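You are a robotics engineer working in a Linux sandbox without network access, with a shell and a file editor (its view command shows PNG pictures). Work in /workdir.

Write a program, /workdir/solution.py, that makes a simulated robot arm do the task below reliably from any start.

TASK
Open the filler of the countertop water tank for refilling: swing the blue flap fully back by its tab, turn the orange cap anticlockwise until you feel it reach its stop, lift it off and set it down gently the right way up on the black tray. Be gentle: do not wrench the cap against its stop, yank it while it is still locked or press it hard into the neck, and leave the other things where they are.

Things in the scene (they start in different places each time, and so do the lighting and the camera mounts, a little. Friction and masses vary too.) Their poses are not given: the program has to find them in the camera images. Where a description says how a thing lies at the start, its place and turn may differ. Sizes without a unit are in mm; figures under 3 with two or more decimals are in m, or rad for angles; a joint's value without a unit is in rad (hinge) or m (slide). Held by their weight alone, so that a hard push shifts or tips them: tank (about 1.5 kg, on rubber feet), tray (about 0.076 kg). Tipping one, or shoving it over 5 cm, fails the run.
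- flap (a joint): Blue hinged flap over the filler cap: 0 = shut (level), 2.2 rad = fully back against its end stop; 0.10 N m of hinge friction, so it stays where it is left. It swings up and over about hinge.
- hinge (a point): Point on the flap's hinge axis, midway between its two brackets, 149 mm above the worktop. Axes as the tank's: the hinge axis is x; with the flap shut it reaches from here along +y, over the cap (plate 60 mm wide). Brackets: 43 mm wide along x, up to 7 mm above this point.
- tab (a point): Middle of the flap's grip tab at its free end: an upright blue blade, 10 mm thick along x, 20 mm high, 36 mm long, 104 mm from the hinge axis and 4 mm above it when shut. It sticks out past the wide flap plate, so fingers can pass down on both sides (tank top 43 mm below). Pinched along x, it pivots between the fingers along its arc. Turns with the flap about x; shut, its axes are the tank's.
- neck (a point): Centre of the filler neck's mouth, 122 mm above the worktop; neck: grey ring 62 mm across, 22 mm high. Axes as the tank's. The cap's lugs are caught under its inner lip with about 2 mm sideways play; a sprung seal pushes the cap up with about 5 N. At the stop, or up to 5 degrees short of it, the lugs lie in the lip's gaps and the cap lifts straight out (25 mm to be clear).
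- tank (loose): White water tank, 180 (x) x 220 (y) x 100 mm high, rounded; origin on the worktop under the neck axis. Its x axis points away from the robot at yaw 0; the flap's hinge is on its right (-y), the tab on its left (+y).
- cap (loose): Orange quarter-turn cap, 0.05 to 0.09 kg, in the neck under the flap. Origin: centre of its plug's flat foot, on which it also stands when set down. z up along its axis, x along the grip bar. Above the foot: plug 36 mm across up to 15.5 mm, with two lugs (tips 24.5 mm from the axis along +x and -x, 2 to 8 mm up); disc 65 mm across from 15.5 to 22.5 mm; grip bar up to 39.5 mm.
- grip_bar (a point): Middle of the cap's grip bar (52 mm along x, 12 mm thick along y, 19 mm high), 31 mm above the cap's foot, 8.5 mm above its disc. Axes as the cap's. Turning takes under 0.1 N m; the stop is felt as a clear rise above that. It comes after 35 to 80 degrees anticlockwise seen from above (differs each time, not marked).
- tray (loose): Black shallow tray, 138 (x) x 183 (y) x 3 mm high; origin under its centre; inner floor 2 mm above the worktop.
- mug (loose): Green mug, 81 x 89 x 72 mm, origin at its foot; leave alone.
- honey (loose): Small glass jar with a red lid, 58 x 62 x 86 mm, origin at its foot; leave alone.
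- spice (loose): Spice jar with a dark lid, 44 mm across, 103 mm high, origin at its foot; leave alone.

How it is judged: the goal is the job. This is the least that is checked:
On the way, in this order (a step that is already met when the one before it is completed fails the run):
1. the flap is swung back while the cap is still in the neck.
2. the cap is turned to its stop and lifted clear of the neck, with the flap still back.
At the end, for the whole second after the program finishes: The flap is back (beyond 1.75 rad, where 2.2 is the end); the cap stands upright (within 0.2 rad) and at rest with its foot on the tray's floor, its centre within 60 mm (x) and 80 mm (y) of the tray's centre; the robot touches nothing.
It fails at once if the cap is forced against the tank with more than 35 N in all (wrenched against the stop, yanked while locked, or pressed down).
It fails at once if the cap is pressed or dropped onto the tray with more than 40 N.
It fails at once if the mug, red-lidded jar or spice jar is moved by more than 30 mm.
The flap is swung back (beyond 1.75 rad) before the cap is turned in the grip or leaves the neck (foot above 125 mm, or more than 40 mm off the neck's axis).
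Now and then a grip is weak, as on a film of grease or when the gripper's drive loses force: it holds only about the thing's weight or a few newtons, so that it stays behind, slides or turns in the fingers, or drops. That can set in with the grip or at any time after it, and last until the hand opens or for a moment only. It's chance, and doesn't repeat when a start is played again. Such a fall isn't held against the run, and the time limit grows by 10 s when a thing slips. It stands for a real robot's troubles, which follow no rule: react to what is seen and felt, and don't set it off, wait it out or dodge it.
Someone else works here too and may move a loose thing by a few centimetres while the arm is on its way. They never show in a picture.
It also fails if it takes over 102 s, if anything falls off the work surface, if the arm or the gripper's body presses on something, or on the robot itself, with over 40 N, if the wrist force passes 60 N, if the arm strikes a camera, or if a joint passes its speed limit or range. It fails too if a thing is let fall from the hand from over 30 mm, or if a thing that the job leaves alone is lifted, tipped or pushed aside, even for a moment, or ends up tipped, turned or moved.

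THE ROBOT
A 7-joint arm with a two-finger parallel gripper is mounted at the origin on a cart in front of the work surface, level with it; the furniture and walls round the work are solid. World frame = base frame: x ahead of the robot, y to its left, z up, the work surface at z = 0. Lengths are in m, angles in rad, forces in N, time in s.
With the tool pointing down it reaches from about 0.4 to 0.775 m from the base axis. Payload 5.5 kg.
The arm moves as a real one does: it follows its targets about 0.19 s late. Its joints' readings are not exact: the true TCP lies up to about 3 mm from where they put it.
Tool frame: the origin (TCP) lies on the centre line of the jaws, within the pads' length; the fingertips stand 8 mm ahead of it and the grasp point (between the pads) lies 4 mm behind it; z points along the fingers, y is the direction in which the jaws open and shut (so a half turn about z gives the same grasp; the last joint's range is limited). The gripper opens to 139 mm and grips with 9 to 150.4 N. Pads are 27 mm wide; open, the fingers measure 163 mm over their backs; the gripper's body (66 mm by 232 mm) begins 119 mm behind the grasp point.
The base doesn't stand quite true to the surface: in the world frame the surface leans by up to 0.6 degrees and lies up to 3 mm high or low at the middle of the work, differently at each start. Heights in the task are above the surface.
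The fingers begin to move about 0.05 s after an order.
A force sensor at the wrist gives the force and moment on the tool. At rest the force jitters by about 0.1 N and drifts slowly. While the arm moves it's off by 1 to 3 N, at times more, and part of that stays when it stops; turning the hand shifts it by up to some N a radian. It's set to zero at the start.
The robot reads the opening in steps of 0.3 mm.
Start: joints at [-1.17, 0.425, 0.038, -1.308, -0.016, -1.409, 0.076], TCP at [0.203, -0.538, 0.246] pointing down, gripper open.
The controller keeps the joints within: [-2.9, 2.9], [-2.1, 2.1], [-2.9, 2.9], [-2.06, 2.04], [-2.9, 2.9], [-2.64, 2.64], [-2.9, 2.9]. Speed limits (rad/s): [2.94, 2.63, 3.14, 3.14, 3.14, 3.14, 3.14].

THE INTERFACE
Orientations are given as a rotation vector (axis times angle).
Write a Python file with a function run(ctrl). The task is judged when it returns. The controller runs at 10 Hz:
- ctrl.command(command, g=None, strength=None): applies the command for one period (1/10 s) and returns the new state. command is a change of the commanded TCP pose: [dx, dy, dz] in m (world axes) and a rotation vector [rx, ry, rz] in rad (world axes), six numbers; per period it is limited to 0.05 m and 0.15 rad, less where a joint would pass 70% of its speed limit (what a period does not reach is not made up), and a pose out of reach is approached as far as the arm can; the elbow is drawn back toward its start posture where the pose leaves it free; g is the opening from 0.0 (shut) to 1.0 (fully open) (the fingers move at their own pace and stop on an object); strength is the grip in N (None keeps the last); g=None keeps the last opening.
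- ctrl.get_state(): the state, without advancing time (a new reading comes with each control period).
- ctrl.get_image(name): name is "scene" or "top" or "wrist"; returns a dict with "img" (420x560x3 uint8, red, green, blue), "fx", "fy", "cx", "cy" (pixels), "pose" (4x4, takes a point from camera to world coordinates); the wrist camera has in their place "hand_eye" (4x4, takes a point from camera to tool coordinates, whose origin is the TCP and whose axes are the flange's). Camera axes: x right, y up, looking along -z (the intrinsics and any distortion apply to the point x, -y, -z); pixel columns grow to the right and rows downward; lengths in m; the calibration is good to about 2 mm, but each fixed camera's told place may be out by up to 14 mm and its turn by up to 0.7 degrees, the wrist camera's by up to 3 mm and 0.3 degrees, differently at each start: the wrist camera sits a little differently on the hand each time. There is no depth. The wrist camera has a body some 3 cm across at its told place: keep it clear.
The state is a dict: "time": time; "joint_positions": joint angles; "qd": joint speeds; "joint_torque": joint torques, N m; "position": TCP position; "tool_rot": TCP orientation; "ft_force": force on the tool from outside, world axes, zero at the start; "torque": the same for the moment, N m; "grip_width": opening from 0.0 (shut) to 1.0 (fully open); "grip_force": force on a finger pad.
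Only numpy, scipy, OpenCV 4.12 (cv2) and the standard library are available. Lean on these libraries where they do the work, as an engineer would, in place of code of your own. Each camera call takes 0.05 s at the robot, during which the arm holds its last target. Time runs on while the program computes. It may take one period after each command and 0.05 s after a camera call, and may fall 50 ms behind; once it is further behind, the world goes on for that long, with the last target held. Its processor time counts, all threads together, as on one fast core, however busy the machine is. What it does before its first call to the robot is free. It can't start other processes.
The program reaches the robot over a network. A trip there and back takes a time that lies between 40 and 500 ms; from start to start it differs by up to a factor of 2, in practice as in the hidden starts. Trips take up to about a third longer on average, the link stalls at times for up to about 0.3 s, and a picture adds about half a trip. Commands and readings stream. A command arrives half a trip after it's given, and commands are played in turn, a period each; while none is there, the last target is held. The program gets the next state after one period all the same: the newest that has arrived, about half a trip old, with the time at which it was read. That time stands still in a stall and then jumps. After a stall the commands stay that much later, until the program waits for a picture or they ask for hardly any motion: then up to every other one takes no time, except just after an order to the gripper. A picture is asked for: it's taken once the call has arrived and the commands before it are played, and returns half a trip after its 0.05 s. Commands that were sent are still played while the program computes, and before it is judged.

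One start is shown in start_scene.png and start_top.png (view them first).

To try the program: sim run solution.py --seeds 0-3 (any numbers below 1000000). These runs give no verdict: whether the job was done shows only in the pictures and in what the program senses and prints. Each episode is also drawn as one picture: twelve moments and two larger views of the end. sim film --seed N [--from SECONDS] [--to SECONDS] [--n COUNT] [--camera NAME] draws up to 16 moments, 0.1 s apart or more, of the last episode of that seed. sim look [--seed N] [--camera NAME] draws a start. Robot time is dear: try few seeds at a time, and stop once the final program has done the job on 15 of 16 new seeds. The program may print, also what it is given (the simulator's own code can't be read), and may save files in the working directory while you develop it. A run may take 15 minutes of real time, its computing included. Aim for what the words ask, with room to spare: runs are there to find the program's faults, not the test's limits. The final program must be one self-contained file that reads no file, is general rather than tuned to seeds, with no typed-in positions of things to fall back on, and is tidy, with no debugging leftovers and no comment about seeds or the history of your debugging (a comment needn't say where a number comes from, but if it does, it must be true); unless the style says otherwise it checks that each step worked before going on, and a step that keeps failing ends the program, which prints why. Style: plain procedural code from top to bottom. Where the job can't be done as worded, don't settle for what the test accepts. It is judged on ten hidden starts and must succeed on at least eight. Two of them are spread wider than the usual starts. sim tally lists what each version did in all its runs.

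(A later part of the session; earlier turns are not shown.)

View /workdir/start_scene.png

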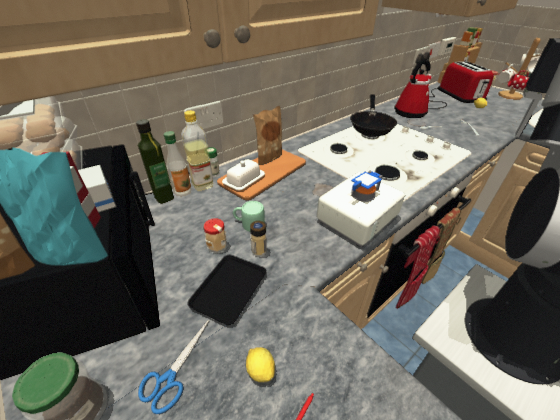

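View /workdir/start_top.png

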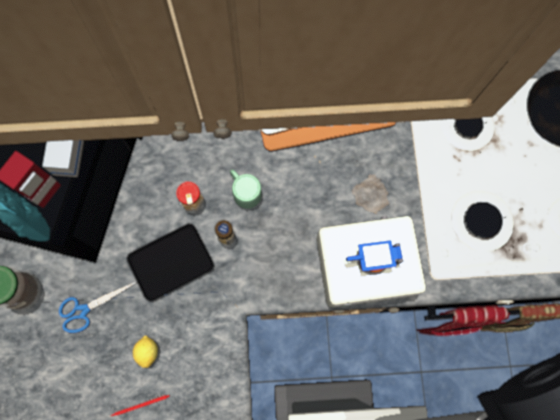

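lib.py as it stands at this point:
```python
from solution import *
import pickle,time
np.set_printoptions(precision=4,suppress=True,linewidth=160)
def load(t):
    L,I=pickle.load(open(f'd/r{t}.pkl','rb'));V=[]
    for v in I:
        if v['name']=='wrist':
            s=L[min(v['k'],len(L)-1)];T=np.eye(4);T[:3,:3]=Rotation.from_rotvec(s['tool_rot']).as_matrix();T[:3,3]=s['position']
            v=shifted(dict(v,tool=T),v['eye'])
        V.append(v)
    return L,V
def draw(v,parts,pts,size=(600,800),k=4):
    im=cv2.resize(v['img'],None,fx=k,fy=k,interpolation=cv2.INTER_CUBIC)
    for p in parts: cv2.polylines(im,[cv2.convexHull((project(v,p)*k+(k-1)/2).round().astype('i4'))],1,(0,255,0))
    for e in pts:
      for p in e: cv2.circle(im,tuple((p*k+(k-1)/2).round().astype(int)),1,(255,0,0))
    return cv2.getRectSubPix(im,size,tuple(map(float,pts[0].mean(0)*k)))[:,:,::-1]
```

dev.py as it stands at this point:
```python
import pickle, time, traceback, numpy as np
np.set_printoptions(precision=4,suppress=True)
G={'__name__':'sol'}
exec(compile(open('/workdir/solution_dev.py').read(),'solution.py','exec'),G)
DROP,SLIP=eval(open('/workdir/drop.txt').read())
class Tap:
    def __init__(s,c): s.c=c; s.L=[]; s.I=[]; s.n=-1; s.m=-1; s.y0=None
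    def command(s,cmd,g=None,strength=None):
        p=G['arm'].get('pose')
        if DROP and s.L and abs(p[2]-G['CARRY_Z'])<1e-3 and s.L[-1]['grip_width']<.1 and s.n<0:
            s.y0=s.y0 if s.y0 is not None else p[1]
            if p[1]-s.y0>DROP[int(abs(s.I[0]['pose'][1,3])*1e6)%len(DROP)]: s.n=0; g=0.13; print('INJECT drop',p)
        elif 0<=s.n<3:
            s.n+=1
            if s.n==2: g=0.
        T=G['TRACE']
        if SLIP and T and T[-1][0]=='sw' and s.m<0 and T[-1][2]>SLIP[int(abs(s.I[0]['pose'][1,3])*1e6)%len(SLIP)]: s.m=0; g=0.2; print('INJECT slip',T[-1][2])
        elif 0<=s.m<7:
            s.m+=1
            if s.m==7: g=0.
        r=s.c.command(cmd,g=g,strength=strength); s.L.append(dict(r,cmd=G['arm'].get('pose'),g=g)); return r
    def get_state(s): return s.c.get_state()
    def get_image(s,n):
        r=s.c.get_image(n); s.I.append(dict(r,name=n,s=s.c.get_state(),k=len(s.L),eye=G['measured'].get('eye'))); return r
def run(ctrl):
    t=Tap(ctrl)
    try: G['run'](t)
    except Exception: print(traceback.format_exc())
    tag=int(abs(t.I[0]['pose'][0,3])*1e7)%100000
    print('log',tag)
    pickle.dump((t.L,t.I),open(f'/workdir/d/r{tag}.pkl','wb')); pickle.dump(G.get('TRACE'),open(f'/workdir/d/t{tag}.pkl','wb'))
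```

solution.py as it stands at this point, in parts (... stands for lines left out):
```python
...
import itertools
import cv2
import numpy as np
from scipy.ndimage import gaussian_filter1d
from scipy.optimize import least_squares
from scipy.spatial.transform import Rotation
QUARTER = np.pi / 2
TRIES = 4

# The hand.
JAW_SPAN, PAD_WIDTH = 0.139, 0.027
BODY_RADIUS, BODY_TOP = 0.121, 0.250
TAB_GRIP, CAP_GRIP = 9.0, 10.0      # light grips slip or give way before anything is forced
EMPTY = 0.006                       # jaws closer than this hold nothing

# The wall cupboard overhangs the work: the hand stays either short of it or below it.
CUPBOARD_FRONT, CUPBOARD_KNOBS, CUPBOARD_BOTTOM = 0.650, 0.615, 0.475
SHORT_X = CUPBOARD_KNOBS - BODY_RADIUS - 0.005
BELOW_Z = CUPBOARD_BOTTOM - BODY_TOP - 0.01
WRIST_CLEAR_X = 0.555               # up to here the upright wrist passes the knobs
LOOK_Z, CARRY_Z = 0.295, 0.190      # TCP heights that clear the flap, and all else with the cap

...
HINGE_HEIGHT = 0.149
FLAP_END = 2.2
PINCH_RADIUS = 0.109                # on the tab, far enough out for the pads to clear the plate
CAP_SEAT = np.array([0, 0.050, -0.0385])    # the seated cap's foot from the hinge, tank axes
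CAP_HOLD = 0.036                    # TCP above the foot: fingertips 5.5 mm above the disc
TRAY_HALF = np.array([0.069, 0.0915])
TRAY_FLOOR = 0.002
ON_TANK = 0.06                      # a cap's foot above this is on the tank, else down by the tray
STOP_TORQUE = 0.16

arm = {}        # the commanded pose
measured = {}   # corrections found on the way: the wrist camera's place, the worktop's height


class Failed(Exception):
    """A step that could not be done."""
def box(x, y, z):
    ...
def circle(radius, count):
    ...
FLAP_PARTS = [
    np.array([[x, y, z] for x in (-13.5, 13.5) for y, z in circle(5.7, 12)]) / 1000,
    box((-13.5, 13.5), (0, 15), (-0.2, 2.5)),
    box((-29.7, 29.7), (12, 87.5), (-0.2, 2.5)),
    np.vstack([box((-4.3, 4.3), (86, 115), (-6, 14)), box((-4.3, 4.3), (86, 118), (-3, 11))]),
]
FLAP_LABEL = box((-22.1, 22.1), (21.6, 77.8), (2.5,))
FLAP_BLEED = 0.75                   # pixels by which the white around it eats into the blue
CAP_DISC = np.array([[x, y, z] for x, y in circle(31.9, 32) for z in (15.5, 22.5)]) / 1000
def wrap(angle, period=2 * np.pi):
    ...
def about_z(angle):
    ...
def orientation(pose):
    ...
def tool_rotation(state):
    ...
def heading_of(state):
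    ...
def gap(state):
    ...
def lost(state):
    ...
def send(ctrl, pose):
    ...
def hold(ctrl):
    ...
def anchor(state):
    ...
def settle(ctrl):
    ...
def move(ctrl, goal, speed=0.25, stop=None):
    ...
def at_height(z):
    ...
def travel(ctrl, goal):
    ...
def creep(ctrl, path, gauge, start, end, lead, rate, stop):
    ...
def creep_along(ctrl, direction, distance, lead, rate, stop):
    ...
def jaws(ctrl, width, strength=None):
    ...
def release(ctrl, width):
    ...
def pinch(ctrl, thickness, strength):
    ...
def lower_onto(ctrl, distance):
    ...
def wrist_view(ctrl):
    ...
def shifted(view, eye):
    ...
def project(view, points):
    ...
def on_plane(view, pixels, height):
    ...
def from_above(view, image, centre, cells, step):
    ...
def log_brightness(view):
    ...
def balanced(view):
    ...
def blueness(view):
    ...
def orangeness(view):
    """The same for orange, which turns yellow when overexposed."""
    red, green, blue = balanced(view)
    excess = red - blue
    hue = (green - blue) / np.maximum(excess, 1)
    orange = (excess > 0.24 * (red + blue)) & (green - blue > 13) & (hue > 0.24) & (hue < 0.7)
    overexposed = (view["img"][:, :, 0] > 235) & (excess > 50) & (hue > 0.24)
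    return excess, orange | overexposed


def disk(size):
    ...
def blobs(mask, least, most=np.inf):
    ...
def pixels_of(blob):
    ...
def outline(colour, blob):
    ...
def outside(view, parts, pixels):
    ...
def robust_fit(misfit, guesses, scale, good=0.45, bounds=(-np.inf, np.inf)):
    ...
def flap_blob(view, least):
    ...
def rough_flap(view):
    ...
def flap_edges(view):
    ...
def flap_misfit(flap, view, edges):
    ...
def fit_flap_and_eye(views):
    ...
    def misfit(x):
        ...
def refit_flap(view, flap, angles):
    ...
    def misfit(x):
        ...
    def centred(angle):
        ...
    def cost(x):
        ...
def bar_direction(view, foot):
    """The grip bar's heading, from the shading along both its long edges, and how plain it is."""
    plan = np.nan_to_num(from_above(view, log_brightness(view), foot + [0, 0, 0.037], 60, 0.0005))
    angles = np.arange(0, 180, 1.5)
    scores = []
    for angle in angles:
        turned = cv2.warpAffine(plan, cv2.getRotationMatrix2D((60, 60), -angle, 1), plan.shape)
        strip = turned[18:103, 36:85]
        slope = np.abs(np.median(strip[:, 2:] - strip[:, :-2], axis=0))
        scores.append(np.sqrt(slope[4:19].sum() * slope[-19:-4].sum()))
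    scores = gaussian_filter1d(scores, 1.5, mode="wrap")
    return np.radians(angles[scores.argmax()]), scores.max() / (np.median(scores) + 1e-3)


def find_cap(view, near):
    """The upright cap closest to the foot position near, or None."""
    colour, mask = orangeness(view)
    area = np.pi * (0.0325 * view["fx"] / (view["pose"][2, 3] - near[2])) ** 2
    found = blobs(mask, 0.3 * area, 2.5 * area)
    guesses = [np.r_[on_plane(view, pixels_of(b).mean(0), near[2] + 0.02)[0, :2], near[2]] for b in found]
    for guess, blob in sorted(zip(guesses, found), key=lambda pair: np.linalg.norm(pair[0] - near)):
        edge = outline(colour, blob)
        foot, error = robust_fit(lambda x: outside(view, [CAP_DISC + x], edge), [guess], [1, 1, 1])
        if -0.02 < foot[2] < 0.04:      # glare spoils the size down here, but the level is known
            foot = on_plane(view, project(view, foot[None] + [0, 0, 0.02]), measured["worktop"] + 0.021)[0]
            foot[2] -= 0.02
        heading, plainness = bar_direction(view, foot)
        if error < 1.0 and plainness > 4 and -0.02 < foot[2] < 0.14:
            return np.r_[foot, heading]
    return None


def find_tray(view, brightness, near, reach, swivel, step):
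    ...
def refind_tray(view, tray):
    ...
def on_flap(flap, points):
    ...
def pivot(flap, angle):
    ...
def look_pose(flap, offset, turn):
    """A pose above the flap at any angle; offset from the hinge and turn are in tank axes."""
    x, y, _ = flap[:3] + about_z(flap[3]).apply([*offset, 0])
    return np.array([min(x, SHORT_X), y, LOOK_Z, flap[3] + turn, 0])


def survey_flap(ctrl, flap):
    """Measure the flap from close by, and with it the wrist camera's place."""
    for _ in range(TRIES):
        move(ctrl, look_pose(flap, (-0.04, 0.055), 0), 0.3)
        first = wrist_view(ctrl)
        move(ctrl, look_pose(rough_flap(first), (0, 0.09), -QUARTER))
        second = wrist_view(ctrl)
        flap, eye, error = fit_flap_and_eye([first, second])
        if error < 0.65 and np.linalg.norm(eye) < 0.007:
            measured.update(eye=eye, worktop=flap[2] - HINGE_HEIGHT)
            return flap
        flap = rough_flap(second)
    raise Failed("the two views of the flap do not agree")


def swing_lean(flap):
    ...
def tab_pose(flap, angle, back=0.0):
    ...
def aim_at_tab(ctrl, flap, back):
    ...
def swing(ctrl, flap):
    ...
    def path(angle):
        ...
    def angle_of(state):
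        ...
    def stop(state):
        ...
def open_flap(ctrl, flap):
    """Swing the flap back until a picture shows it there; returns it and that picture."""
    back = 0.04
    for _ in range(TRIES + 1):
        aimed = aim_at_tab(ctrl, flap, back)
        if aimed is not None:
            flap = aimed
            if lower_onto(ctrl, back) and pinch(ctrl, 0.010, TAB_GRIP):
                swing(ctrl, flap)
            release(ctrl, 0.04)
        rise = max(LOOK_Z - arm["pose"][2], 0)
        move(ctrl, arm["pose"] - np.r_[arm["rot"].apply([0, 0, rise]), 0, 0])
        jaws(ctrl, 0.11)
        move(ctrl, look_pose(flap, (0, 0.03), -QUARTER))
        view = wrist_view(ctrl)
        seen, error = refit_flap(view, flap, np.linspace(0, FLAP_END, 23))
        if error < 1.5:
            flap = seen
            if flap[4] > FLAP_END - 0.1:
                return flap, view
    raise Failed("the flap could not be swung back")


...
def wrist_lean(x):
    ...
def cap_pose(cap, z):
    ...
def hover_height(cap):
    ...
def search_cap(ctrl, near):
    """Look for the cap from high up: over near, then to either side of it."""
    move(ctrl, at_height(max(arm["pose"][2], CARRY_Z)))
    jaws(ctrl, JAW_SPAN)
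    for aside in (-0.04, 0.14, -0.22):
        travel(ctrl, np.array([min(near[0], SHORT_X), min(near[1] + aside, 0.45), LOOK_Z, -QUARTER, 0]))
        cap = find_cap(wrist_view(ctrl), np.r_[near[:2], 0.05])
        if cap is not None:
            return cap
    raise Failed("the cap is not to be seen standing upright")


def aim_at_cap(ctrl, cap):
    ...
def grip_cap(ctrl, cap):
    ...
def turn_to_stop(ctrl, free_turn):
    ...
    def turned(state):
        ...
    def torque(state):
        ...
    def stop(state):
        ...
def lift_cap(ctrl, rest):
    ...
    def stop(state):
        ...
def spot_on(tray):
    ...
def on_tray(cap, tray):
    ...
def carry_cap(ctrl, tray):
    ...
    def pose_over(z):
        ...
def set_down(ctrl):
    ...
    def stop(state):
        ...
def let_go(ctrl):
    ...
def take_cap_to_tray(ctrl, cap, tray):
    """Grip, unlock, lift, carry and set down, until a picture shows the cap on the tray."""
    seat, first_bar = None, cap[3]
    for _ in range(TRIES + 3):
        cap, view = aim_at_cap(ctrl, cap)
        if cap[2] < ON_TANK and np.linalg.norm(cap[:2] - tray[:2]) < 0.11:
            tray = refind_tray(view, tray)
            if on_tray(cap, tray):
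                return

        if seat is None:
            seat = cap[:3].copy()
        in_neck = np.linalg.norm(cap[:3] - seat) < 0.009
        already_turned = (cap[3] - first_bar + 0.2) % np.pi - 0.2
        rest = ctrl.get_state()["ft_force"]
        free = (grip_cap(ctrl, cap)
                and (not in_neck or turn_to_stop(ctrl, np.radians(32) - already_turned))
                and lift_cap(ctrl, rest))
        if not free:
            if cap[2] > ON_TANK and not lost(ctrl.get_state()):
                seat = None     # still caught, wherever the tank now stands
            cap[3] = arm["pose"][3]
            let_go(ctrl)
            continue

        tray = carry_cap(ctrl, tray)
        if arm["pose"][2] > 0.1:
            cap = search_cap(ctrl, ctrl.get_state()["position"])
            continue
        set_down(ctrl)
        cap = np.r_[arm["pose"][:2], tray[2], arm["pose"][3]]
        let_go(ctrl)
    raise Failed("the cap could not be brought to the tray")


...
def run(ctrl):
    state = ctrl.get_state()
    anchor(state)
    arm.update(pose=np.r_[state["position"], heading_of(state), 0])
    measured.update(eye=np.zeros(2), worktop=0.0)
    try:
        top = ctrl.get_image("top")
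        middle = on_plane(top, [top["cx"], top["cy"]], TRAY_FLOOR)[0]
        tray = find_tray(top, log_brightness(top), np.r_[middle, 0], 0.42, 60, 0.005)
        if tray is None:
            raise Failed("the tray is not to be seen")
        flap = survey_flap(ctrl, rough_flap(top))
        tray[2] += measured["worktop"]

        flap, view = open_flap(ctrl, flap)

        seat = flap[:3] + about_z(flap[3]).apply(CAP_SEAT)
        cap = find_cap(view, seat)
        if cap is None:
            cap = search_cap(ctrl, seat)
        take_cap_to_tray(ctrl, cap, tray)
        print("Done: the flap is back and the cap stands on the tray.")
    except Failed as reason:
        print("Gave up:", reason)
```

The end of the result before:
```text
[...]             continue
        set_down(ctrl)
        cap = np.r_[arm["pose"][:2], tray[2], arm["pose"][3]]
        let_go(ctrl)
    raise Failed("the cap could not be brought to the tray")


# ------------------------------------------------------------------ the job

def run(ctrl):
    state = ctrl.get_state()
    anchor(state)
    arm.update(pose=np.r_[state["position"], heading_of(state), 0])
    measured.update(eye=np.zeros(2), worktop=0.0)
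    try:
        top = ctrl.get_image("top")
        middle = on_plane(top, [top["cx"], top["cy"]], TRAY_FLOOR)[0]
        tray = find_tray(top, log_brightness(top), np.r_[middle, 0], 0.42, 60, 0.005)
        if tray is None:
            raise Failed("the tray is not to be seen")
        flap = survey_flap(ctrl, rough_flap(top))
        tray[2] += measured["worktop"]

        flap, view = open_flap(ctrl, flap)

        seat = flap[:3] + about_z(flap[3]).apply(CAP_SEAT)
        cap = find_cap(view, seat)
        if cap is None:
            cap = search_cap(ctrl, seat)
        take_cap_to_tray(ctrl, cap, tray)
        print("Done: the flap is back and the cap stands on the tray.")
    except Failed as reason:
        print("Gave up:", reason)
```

```bash
cd /workdir; python3 - <<'E'
s=open('solution_dev.py').read()
def rep(a,b):
    global s
    assert s.count(a)==1,a
    s=s.replace(a,b)
rep('''    x, y, _ = flap[:3] + about_z(flap[3]).apply([*offset, 0])
    return np.array([min(x, SHORT_X), y, LOOK_Z, flap[3] + turn, 0])
''','''    x, y, _ = flap[:3] + about_z(flap[3]).apply([*offset, 0])
    too_far = max(x - SHORT_X, 0)
    return np.array([x - too_far, y - too_far * np.tan(flap[3]), LOOK_Z, flap[3] + turn, 0])
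''')
rep("jaws(ctrl, 0.11)","jaws(ctrl, JAW_SPAN)")
rep("look_pose(flap, (0, 0.03), -QUARTER)","look_pose(flap, (0, 0.035), -QUARTER)")
rep("(-0.04, 0.055)","(-0.035, 0.055)")
rep('''        if cap is None:
            cap = search_cap(ctrl, seat)
''','''        if cap is None:
            cap = np.r_[seat, arm["pose"][3]]   # the closer look will find its bar
''')
rep("    seat, first_bar = None, cap[3]\n","    seat = first_bar = None\n")
rep('''        if seat is None:
            seat = cap[:3].copy()
''','''        if seat is None:
            seat = cap[:3].copy()
        if first_bar is None:
            first_bar = cap[3]
''')
rep("STOP_TORQUE = 0.16\n","STOP_TORQUE = 0.16                  # N m, clearly above the 0.1 that turning may take\n")
rep("# The wall cupboard overhangs the work: the hand stays either short of it or below it.","# The fixed wall cupboard overhangs the work: the hand stays either short of it or below it.")
open('solution_dev.py','w').write(s)
open('solution.py','w').write(''.join(l for l in s.splitlines(True) if not l.rstrip().endswith('# DEV')))
E
grep -n "DEV\|TRACE\|print\|ctrl_time" solution.py; sim run solution.py --seeds 100-105
```

```text
824:        print("Done: the flap is back and the cap stands on the tray.")
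826:        print("Gave up:", reason)
seed 100: ran (50.14 s)
  peaks (forces smoothed over 0.04 s; joint_speed as a share of its limit): {'wrist_N': 19.14, 'joint_speed': 0.43}
  printed:
    Done: the flap is back and the cap stands on the tray.
seed 101: ran (54.53 s)
  peaks (forces smoothed over 0.04 s; joint_speed as a share of its limit): {'wrist_N': 18.14, 'joint_speed': 0.41}
  printed:
    Done: the flap is back and the cap stands on the tray.
seed 102: ran (49.17 s)
  peaks (forces smoothed over 0.04 s; joint_speed as a share of its limit): {'wrist_N': 12.94, 'joint_speed': 0.41}; upsets: ['tray was moved 26 mm at 36.6 s']
  printed:
    Done: the flap is back and the cap stands on the tray.
seed 103: ran (51.72 s)
  peaks (forces smoothed over 0.04 s; joint_speed as a share of its limit): {'wrist_N': 18.29, 'joint_speed': 0.48}; upsets: ['tray was moved 18 mm at 38.4 s']
  printed:
    Done: the flap is back and the cap stands on the tray.
seed 104: ran (49.43 s)
  peaks (forces smoothed over 0.04 s; joint_speed as a share of its limit): {'wrist_N': 16.6, 'joint_speed': 0.42}
  printed:
    Done: the flap is back and the cap stands on the tray.
seed 105: ran (52.95 s)
  peaks (forces smoothed over 0.04 s; joint_speed as a share of its limit): {'wrist_N': 17.37, 'joint_speed': 0.41}; upsets: ['tray was moved 29 mm at 39.8 s']
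  printed:
    Done: the flap is back and the cap stands on the tray.
seed 100 drawn, picture: /workdir/pics/film_37_100.png
seed 101 drawn, picture: /workdir/pics/film_37_101.png
seed 102 drawn, picture: /workdir/pics/film_37_102.png
seed 103 drawn, picture: /workdir/pics/film_37_103.png
seed 104 drawn, picture: /workdir/pics/film_37_104.png
seed 105 drawn, picture: /workdir/pics/film_37_105.png
6 run
```

```bash
cd /workdir; sim run solution.py --seeds 106-110 | tee o1.txt; sim run solution.py --seeds 111-115 | tee o2.txt; python3 - <<'E'
import cv2,glob,numpy as np
T=[]
for s in range(100,116):
    f=sorted(glob.glob(f'pics/film_*_{s}.png'))[-1];m=cv2.imread(f)[675:]
    m=cv2.resize(np.hstack([m[:340,60:540],m[80:420,680:1160]]),None,fx=.55,fy=.55,interpolation=cv2.INTER_AREA);cv2.putText(m,str(s),(3,180),0,.6,(0,255,255),2);T.append(m)
cv2.imwrite('m.png',np.vstack([np.hstack(T[i:i+4]) for i in range(0,16,4)]))
E
```

View /workdir/m.png

```text
seed 106: ran (32.89 s)
  peaks (forces smoothed over 0.04 s; joint_speed as a share of its limit): {'wrist_N': 18.75, 'joint_speed': 0.42}
  printed:
    Gave up: the cap is not to be seen standing upright
seed 107: ran (47.29 s)
  peaks (forces smoothed over 0.04 s; joint_speed as a share of its limit): {'wrist_N': 18.49, 'joint_speed': 0.43}
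  printed:
    Done: the flap is back and the cap stands on the tray.
seed 108: ran (47.47 s)
  peaks (forces smoothed over 0.04 s; joint_speed as a share of its limit): {'wrist_N': 17.42, 'joint_speed': 0.42}; upsets: ['tray was moved 27 mm at 35.0 s']
  printed:
    Done: the flap is back and the cap stands on the tray.
seed 109: ran (52.79 s)
  peaks (forces smoothed over 0.04 s; joint_speed as a share of its limit): {'wrist_N': 18.44, 'joint_speed': 0.42}
  printed:
    Done: the flap is back and the cap stands on the tray.
seed 110: ran (52.29 s)
  peaks (forces smoothed over 0.04 s; joint_speed as a share of its limit): {'wrist_N': 17.7, 'joint_speed': 0.43}
  printed:
    Done: the flap is back and the cap stands on the tray.
seed 106 drawn, picture: /workdir/pics/film_42_106.png
seed 107 drawn, picture: /workdir/pics/film_42_107.png
seed 108 drawn, picture: /workdir/pics/film_42_108.png
seed 109 drawn, picture: /workdir/pics/film_42_109.png
seed 110 drawn, picture: /workdir/pics/film_42_110.png
5 run
seed 111: ran (49.31 s)
  peaks (forces smoothed over 0.04 s; joint_speed as a share of its limit): {'wrist_N': 16.28, 'joint_speed': 0.42}
  printed:
    Done: the flap is back and the cap stands on the tray.
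seed 112: ran (60.34 s)
  peaks (forces smoothed over 0.04 s; joint_speed as a share of its limit): {'wrist_N': 21.68, 'joint_speed': 0.48}
  printed:
    Done: the flap is back and the cap stands on the tray.
seed 113: ran (53.99 s)
  peaks (forces smoothed over 0.04 s; joint_speed as a share of its limit): {'wrist_N': 19.03, 'joint_speed': 0.41}
  printed:
    Done: the flap is back and the cap stands on the tray.
seed 114: ran (51.73 s)
  peaks (forces smoothed over 0.04 s; joint_speed as a share of its limit): {'wrist_N': 20.33, 'joint_speed': 0.46}
  printed:
    Done: the flap is back and the cap stands on the tray.
seed 115: ran (50.04 s)
  peaks (forces smoothed over 0.04 s; joint_speed as a share of its limit): {'wrist_N': 16.69, 'joint_speed': 0.47}
  printed:
    Done: the flap is back and the cap stands on the tray.
seed 111 drawn, picture: /workdir/pics/film_47_111.png
seed 112 drawn, picture: /workdir/pics/film_47_112.png
seed 113 drawn, picture: /workdir/pics/film_47_113.png
seed 114 drawn, picture: /workdir/pics/film_47_114.png
seed 115 drawn, picture: /workdir/pics/film_47_115.png
5 run
```

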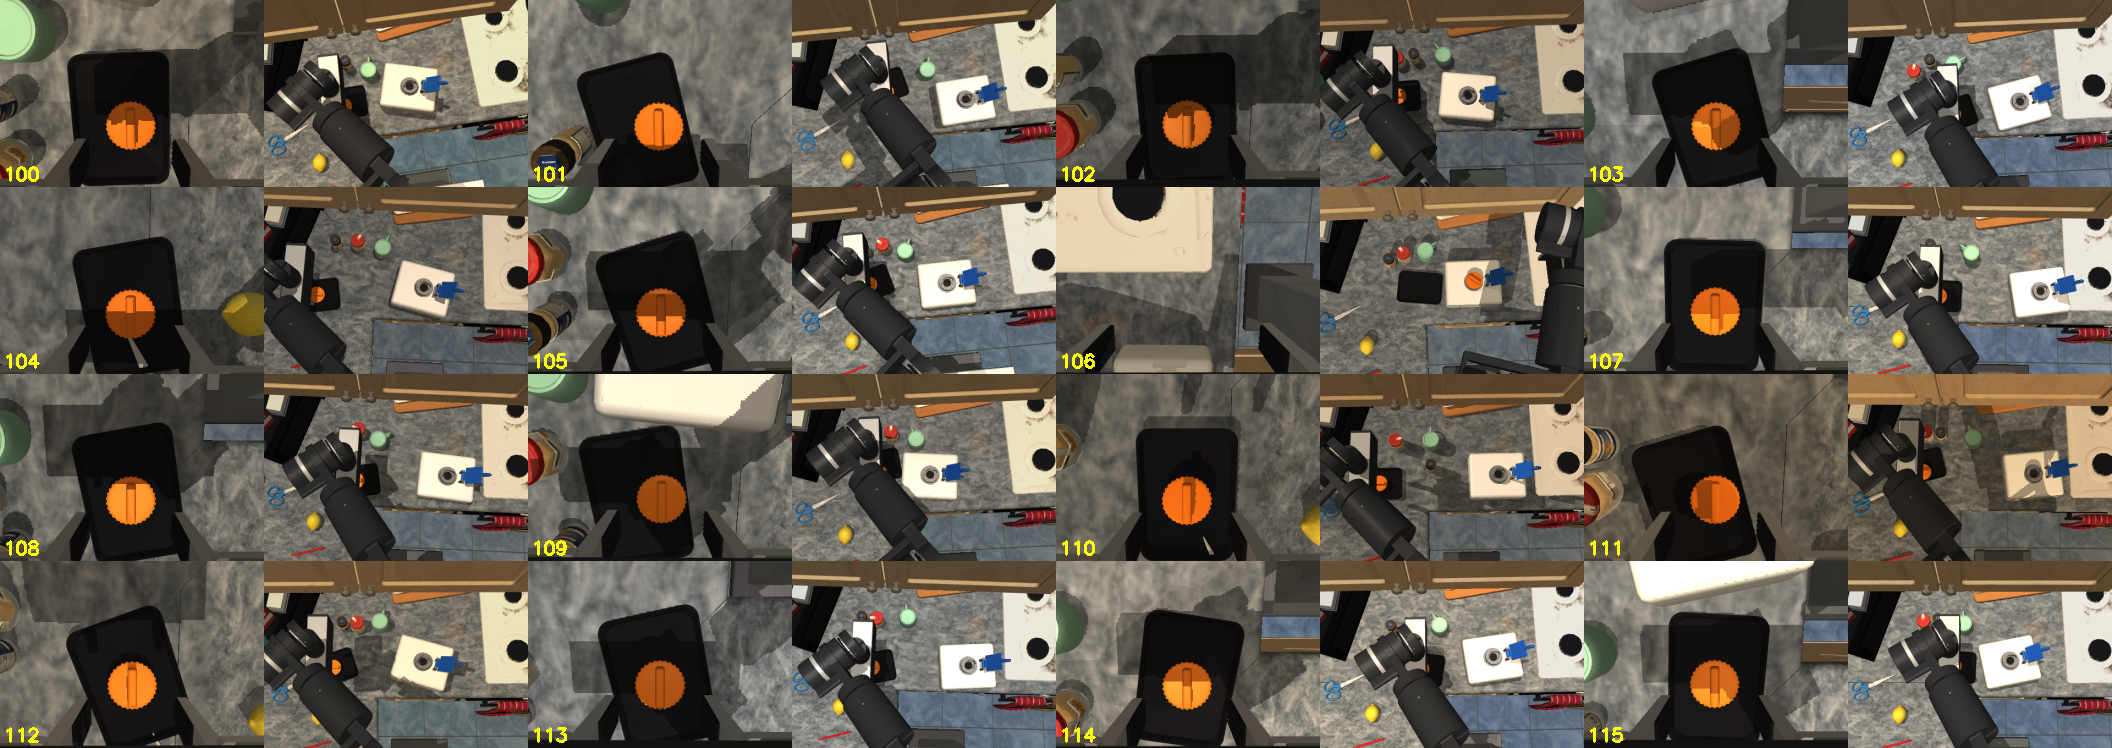

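```bash
cd /workdir; cp solution.py validated.py; sim film --seed 106 --from 20.5 --to 30.5 --n 6 --camera wrist; sim look --seed 106 --camera top; sim tally | tail -15
```

```text
picture: /workdir/pics/part_2_106.png
picture: /workdir/pics/look_12.png
version 1, p0.py: 1 runs, on seeds 1; peak wrist force 0 N, highest fall 0 mm, largest shift of a thing to be left alone 0 mm
version 2, p1.py: 1 runs, on seeds 1; peak wrist force 1 N, highest fall 0 mm, largest shift of a thing to be left alone 0 mm
version 3, dev.py: 1 runs, on seeds 1; peak wrist force 23 N, highest fall 0 mm, largest shift of a thing to be left alone 0 mm
version 4, dev.py: 7 runs, on seeds 1-7; peak wrist force 44 N, highest fall 0 mm, largest shift of a thing to be left alone 0 mm
version 5, dev.py: 5 runs, on seeds 4-5,8-10; peak wrist force 22 N, highest fall 0 mm, largest shift of a thing to be left alone 0 mm
version 6, dev.py: 11 runs, on seeds 11-19; peak wrist force 38 N, highest fall 114 mm, largest shift of a thing to be left alone 0 mm
version 7, dev.py: 3 runs, on seeds 4,20-21; peak wrist force 21 N, highest fall 114 mm, largest shift of a thing to be left alone 0 mm
version 8, dev2.py: 1 runs, on seeds 1; peak wrist force 18 N, highest fall 0 mm, largest shift of a thing to be left alone 0 mm
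version 9, dev3.py: 1 runs, on seeds 22; peak wrist force 17 N, highest fall 115 mm, largest shift of a thing to be left alone 4 mm
version 10, solution.py as it stands: 16 runs, on seeds 100-115; peak wrist force 22 N, highest fall 0 mm, largest shift of a thing to be left alone 0 mm
```

View /workdir/pics/part_2_106.png

View /workdir/pics/look_12.png

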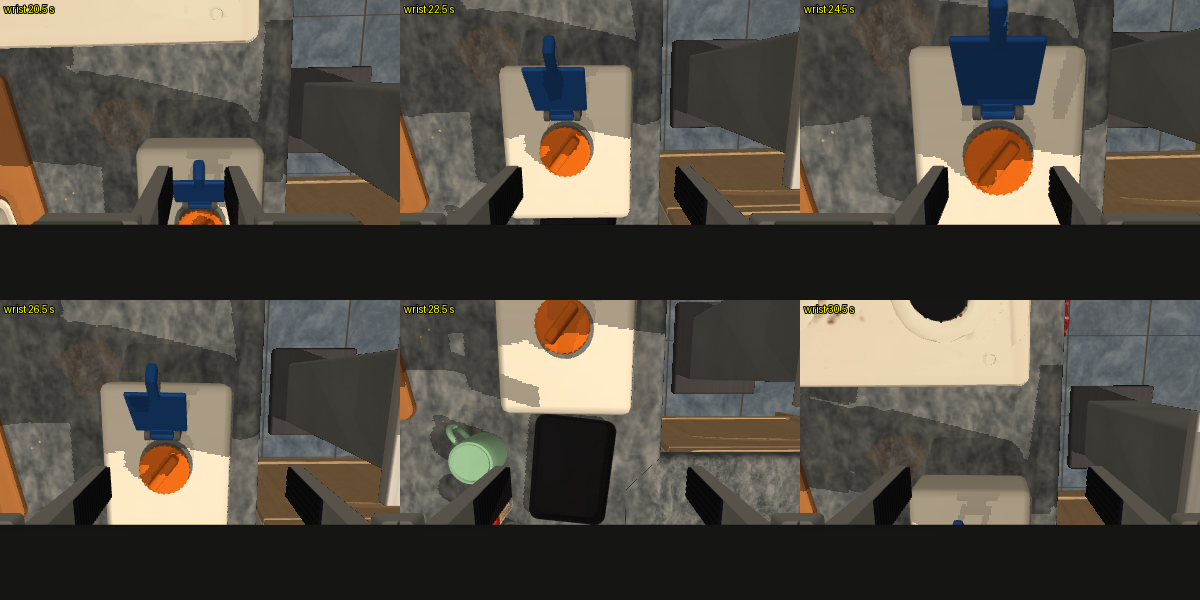

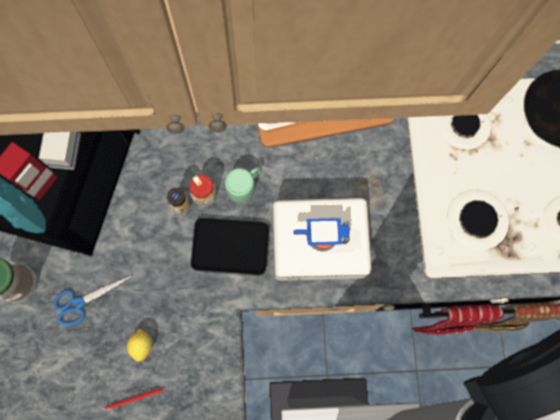

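```bash
cd /workdir; sim film --seed 106 --from 0 --to 0.1 --n 1 --camera top;  sim film --seed 106 --from 24.6 --to 24.7 --n 1 --camera wrist; sim film --seed 106 --from 0 --to 0.1 --n 1 --camera wrist; sim look --seed 106 --camera wrist; python3 -c "
import cv2,glob
for f in sorted(glob.glob('pics/part_*_106.png'))+['pics/look_13.png']: print(f,cv2.imread(f).shape)
import numpy as np
I=[cv2.resize(cv2.imread(f)[:300,:400] if 'part' in f else cv2.imread(f),(560,420)) for f in ['pics/part_3_106.png','pics/look_12.png','pics/part_5_106.png','pics/look_13.png']]
cv2.imwrite('m.png',np.hstack(I))"
```

View /workdir/m.png

```text
picture: /workdir/pics/part_3_106.png
picture: /workdir/pics/part_4_106.png
picture: /workdir/pics/part_5_106.png
picture: /workdir/pics/look_13.png
pics/part_2_106.png (600, 1200, 3)
pics/part_3_106.png (450, 1200, 3)
pics/part_4_106.png (450, 1200, 3)
pics/part_5_106.png (450, 1200, 3)
pics/look_13.png (420, 560, 3)
```

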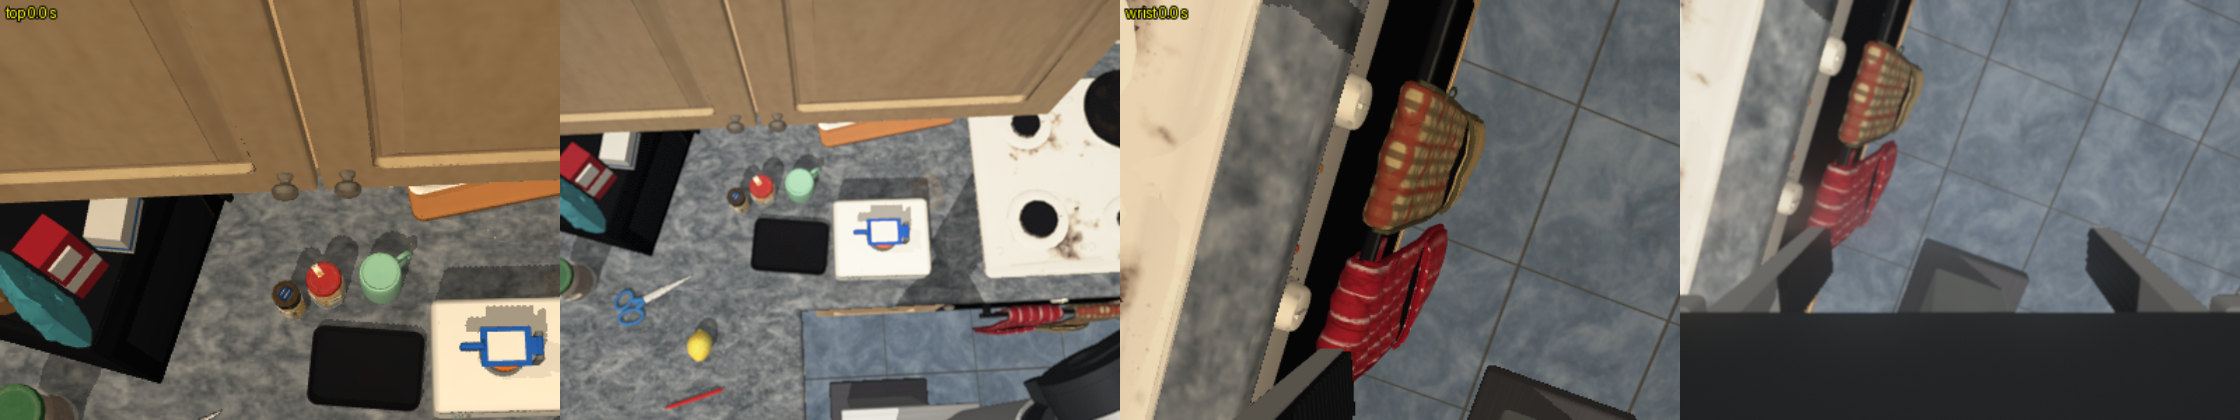

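```bash
cd /workdir; cat > t17.py <<'E'
from lib import *
import solution as S, solution_dev as D, glob, io, contextlib
S.measured.update(worktop=0);D.measured.update(worktop=0)
def glare(img,k,wb=(1,1,1),gain=1):
    lin=(img/255.)**2.2*wb*gain;lin=cv2.GaussianBlur(lin,(0,0),1)
    lin=lin+k*cv2.GaussianBlur(lin*(lin.mean(2,keepdims=True)>.5),(0,0),25)
    return (np.clip(lin,0,1)**(1/2.2)*255).astype('u1')
ref=load(59690)[1][5]
T=np.eye(4);T[:3,:3]=orientation([0,0,0,-QUARTER,0]).as_matrix();T[:3,3]=[.53,.05,.1865]
raw=cv2.resize(cv2.imread('pics/part_4_106.png')[:,:600],(560,420),interpolation=cv2.INTER_AREA)[:,:,::-1]
if __name__=='__main__':
  o=[]
  for k in (0,.15,.3,.5):
    v=shifted(dict(ref,tool=T,img=glare(raw,k,(.85,1,1.3),1.1)),np.zeros(2));print('glare',k,end=': ')
    c=D.find_cap(v,np.array([.53,.05,.11]));print('  ->',c)
    o.append(np.vstack([v['img'][:320,100:460,::-1],np.dstack([orangeness(v)[1]*np.uint8(255)]*3)[:320,100:460]]))
  cv2.imwrite('m.png',np.hstack(o))
E
python3 t17.py
```

View /workdir/m.png

```text
glare 0: cap 0 [0.5314 0.0546 0.0989] 51 0.55 250.1
  -> [0.5314 0.0546 0.0989 0.8901]
glare 0.15: cap 0 [0.5313 0.0545 0.0999] 51 0.54 15.2
  -> [0.5313 0.0545 0.0999 0.8901]
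glare 0.3: cap 0 [0.5313 0.0543 0.1006] 51 0.54 7.8
  -> [0.5313 0.0543 0.1006 0.8901]
glare 0.5: cap 0 [0.5314 0.0543 0.1009] 51 0.55 4.9
  -> [0.5314 0.0543 0.1009 0.8901]
```

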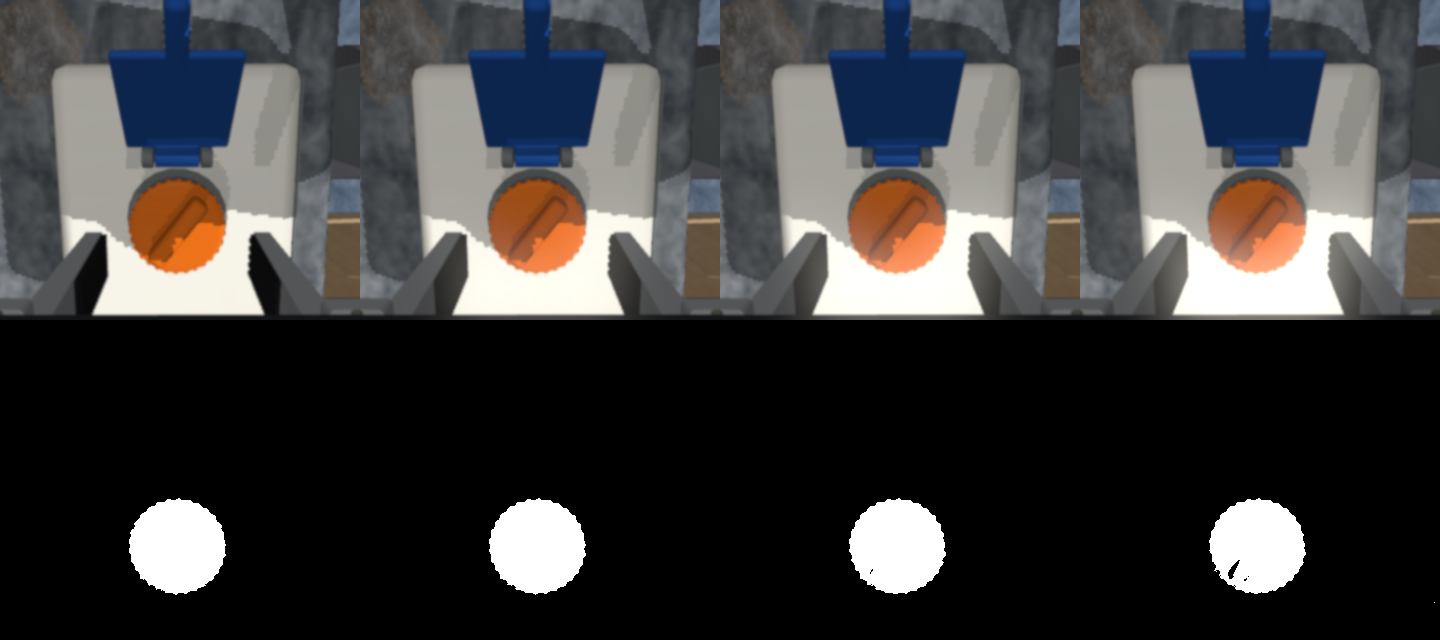

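```bash
cd /workdir; python3 - <<'E'
s=open('solution_dev.py').read()
def rep(a,b):
    global s
    assert s.count(a)==1,a
    s=s.replace(a,b)
rep('''    """The same for orange, which turns yellow when overexposed."""''','''    """How orange each pixel is, and two masks: a strict one, and one for orange paled by glare."""''')
rep('''    return excess, orange | overexposed
''','''    pale = (excess > 0.12 * (red + blue)) & (excess > 35) & (hue > 0.12) & (hue < 0.7)
    return excess, (orange | overexposed, pale | overexposed)
''')
rep('''        slope = np.abs(np.median(strip[:, 2:] - strip[:, :-2], axis=0))
''','''        slope = np.median(strip[:, 2:] - strip[:, :-2], axis=0)
        slope = np.abs(slope - np.median(slope))    # less the even slope that glare adds
''')
rep('''    colour, mask = orangeness(view)
''','''    colour, masks = orangeness(view)
''')
rep('''    found = blobs(mask, 0.3 * area, 2.5 * area)
    guesses = [np.r_[on_plane(view, pixels_of(b).mean(0), near[2] + 0.02)[0, :2], near[2]] for b in found]
    for guess, blob in sorted(zip(guesses, found), key=lambda pair: np.linalg.norm(pair[0] - near)):
        edge = outline(colour, blob)
        foot, error = robust_fit(lambda x: outside(view, [CAP_DISC + x], edge), [guess], [1, 1, 1])
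''','''
    def guess(blob):
        return np.r_[on_plane(view, pixels_of(blob).mean(0), near[2] + 0.02)[0, :2], near[2]]

    def nearest_first(mask):
        return sorted(blobs(mask, 0.3 * area, 2.5 * area), key=lambda b: np.linalg.norm(guess(b) - near))

    for blob in itertools.chain.from_iterable(map(nearest_first, masks)):
        edge = outline(colour, blob)
        foot, error = robust_fit(lambda x: outside(view, [CAP_DISC + x], edge), [guess(blob)], [1, 1, 1])
''')
open('solution_dev.py','w').write(s)
open('solution.py','w').write(''.join(l for l in s.splitlines(True) if not l.rstrip().endswith('# DEV')))
E
cat > t18.py <<'E'
from t17 import *
import validated as O
O.measured.update(worktop=0)
n=same=0;hard={};dh=[]
for fn in sorted(glob.glob('d/r*.pkl')):
    L,V=load(fn[3:-4])
    for i,v in enumerate(V[1:],1):
        if L[min(v['k'],len(L)-1)]['grip_width']<.3: continue
        z=v['tool'][2,3];near=np.r_[v['tool'][:2,3],.11 if .15<z<.25 or v['tool'][1,3]<.12 else .0 if z<.15 else .05]
        a,b=O.find_cap(v,near),S.find_cap(v,near);n+=1
        if a is None and b is None: same+=1
        elif a is not None and b is not None and np.allclose(a[:3],b[:3]): same+=1;dh.append(abs(np.degrees(wrap(a[3]-b[3],np.pi))))
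        else: print('differs',fn,i,a,b)
        if a is not None and a[2]>.08:
            for k in (.3,.6,1.):
                w=dict(v,img=glare(v['img'],k))
                for nm,M in (('old',O),('new',S)):
                    c=M.find_cap(w,near);r='miss' if c is None else 'ok' if np.linalg.norm(c[:2]-a[:2])<.003 and abs(wrap(c[3]-a[3],np.pi))<.08 else 'wrong'
                    hard[k,nm,r]=hard.get((k,nm,r),0)+1
print(n,same,len(dh),'max heading change',max(dh));print(sorted(hard.items()))
for k in (.5,.8,1.2):
    v=shifted(dict(ref,tool=T,img=glare(raw,k,(.85,1,1.3),1.1)),np.zeros(2));p=np.array([.53,.05,.11]);print(k,O.find_cap(v,p),S.find_cap(v,p))
E
python3 t18.py; diff validated.py solution.py
```

```text
140 140 65 max heading change 0.0
[((0.3, 'new', 'ok'), 44), ((0.3, 'new', 'wrong'), 1), ((0.3, 'old', 'miss'), 6), ((0.3, 'old', 'ok'), 38), ((0.3, 'old', 'wrong'), 1), ((0.6, 'new', 'miss'), 2), ((0.6, 'new', 'ok'), 43), ((0.6, 'old', 'miss'), 18), ((0.6, 'old', 'ok'), 27), ((1.0, 'new', 'miss'), 6), ((1.0, 'new', 'ok'), 39), ((1.0, 'old', 'miss'), 28), ((1.0, 'old', 'ok'), 17)]
0.5 [0.5314 0.0543 0.1009 0.8901] [0.5314 0.0543 0.1009 0.8901]
0.8 None [0.5314 0.0544 0.1003 0.8901]
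1.2 None [0.5313 0.0543 0.0998 0.8901]
299c299
<     """The same for orange, which turns yellow when overexposed."""
---
>     """How orange each pixel is, and two masks: a strict one, and one for orange paled by glare."""
305c305,306
<     return excess, orange | overexposed
---
>     pale = (excess > 0.12 * (red + blue)) & (excess > 35) & (hue > 0.12) & (hue < 0.7)
>     return excess, (orange | overexposed, pale | overexposed)
440c441,442
<         slope = np.abs(np.median(strip[:, 2:] - strip[:, :-2], axis=0))
---
>         slope = np.median(strip[:, 2:] - strip[:, :-2], axis=0)
>         slope = np.abs(slope - np.median(slope))    # less the even slope that glare adds
448c450
<     colour, mask = orangeness(view)
---
>     colour, masks = orangeness(view)
450,452c452,459
<     found = blobs(mask, 0.3 * area, 2.5 * area)
<     guesses = [np.r_[on_plane(view, pixels_of(b).mean(0), near[2] + 0.02)[0, :2], near[2]] for b in found]
<     for guess, blob in sorted(zip(guesses, found), key=lambda pair: np.linalg.norm(pair[0] - near)):
---
> 
>     def guess(blob):
>         return np.r_[on_plane(view, pixels_of(blob).mean(0), near[2] + 0.02)[0, :2], near[2]]
> 
>     def nearest_first(mask):
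>         return sorted(blobs(mask, 0.3 * area, 2.5 * area), key=lambda b: np.linalg.norm(guess(b) - near))
> 
>     for blob in itertools.chain.from_iterable(map(nearest_first, masks)):
454c461
<         foot, error = robust_fit(lambda x: outside(view, [CAP_DISC + x], edge), [guess], [1, 1, 1])
---
>         foot, error = robust_fit(lambda x: outside(view, [CAP_DISC + x], edge), [guess(blob)], [1, 1, 1])
```

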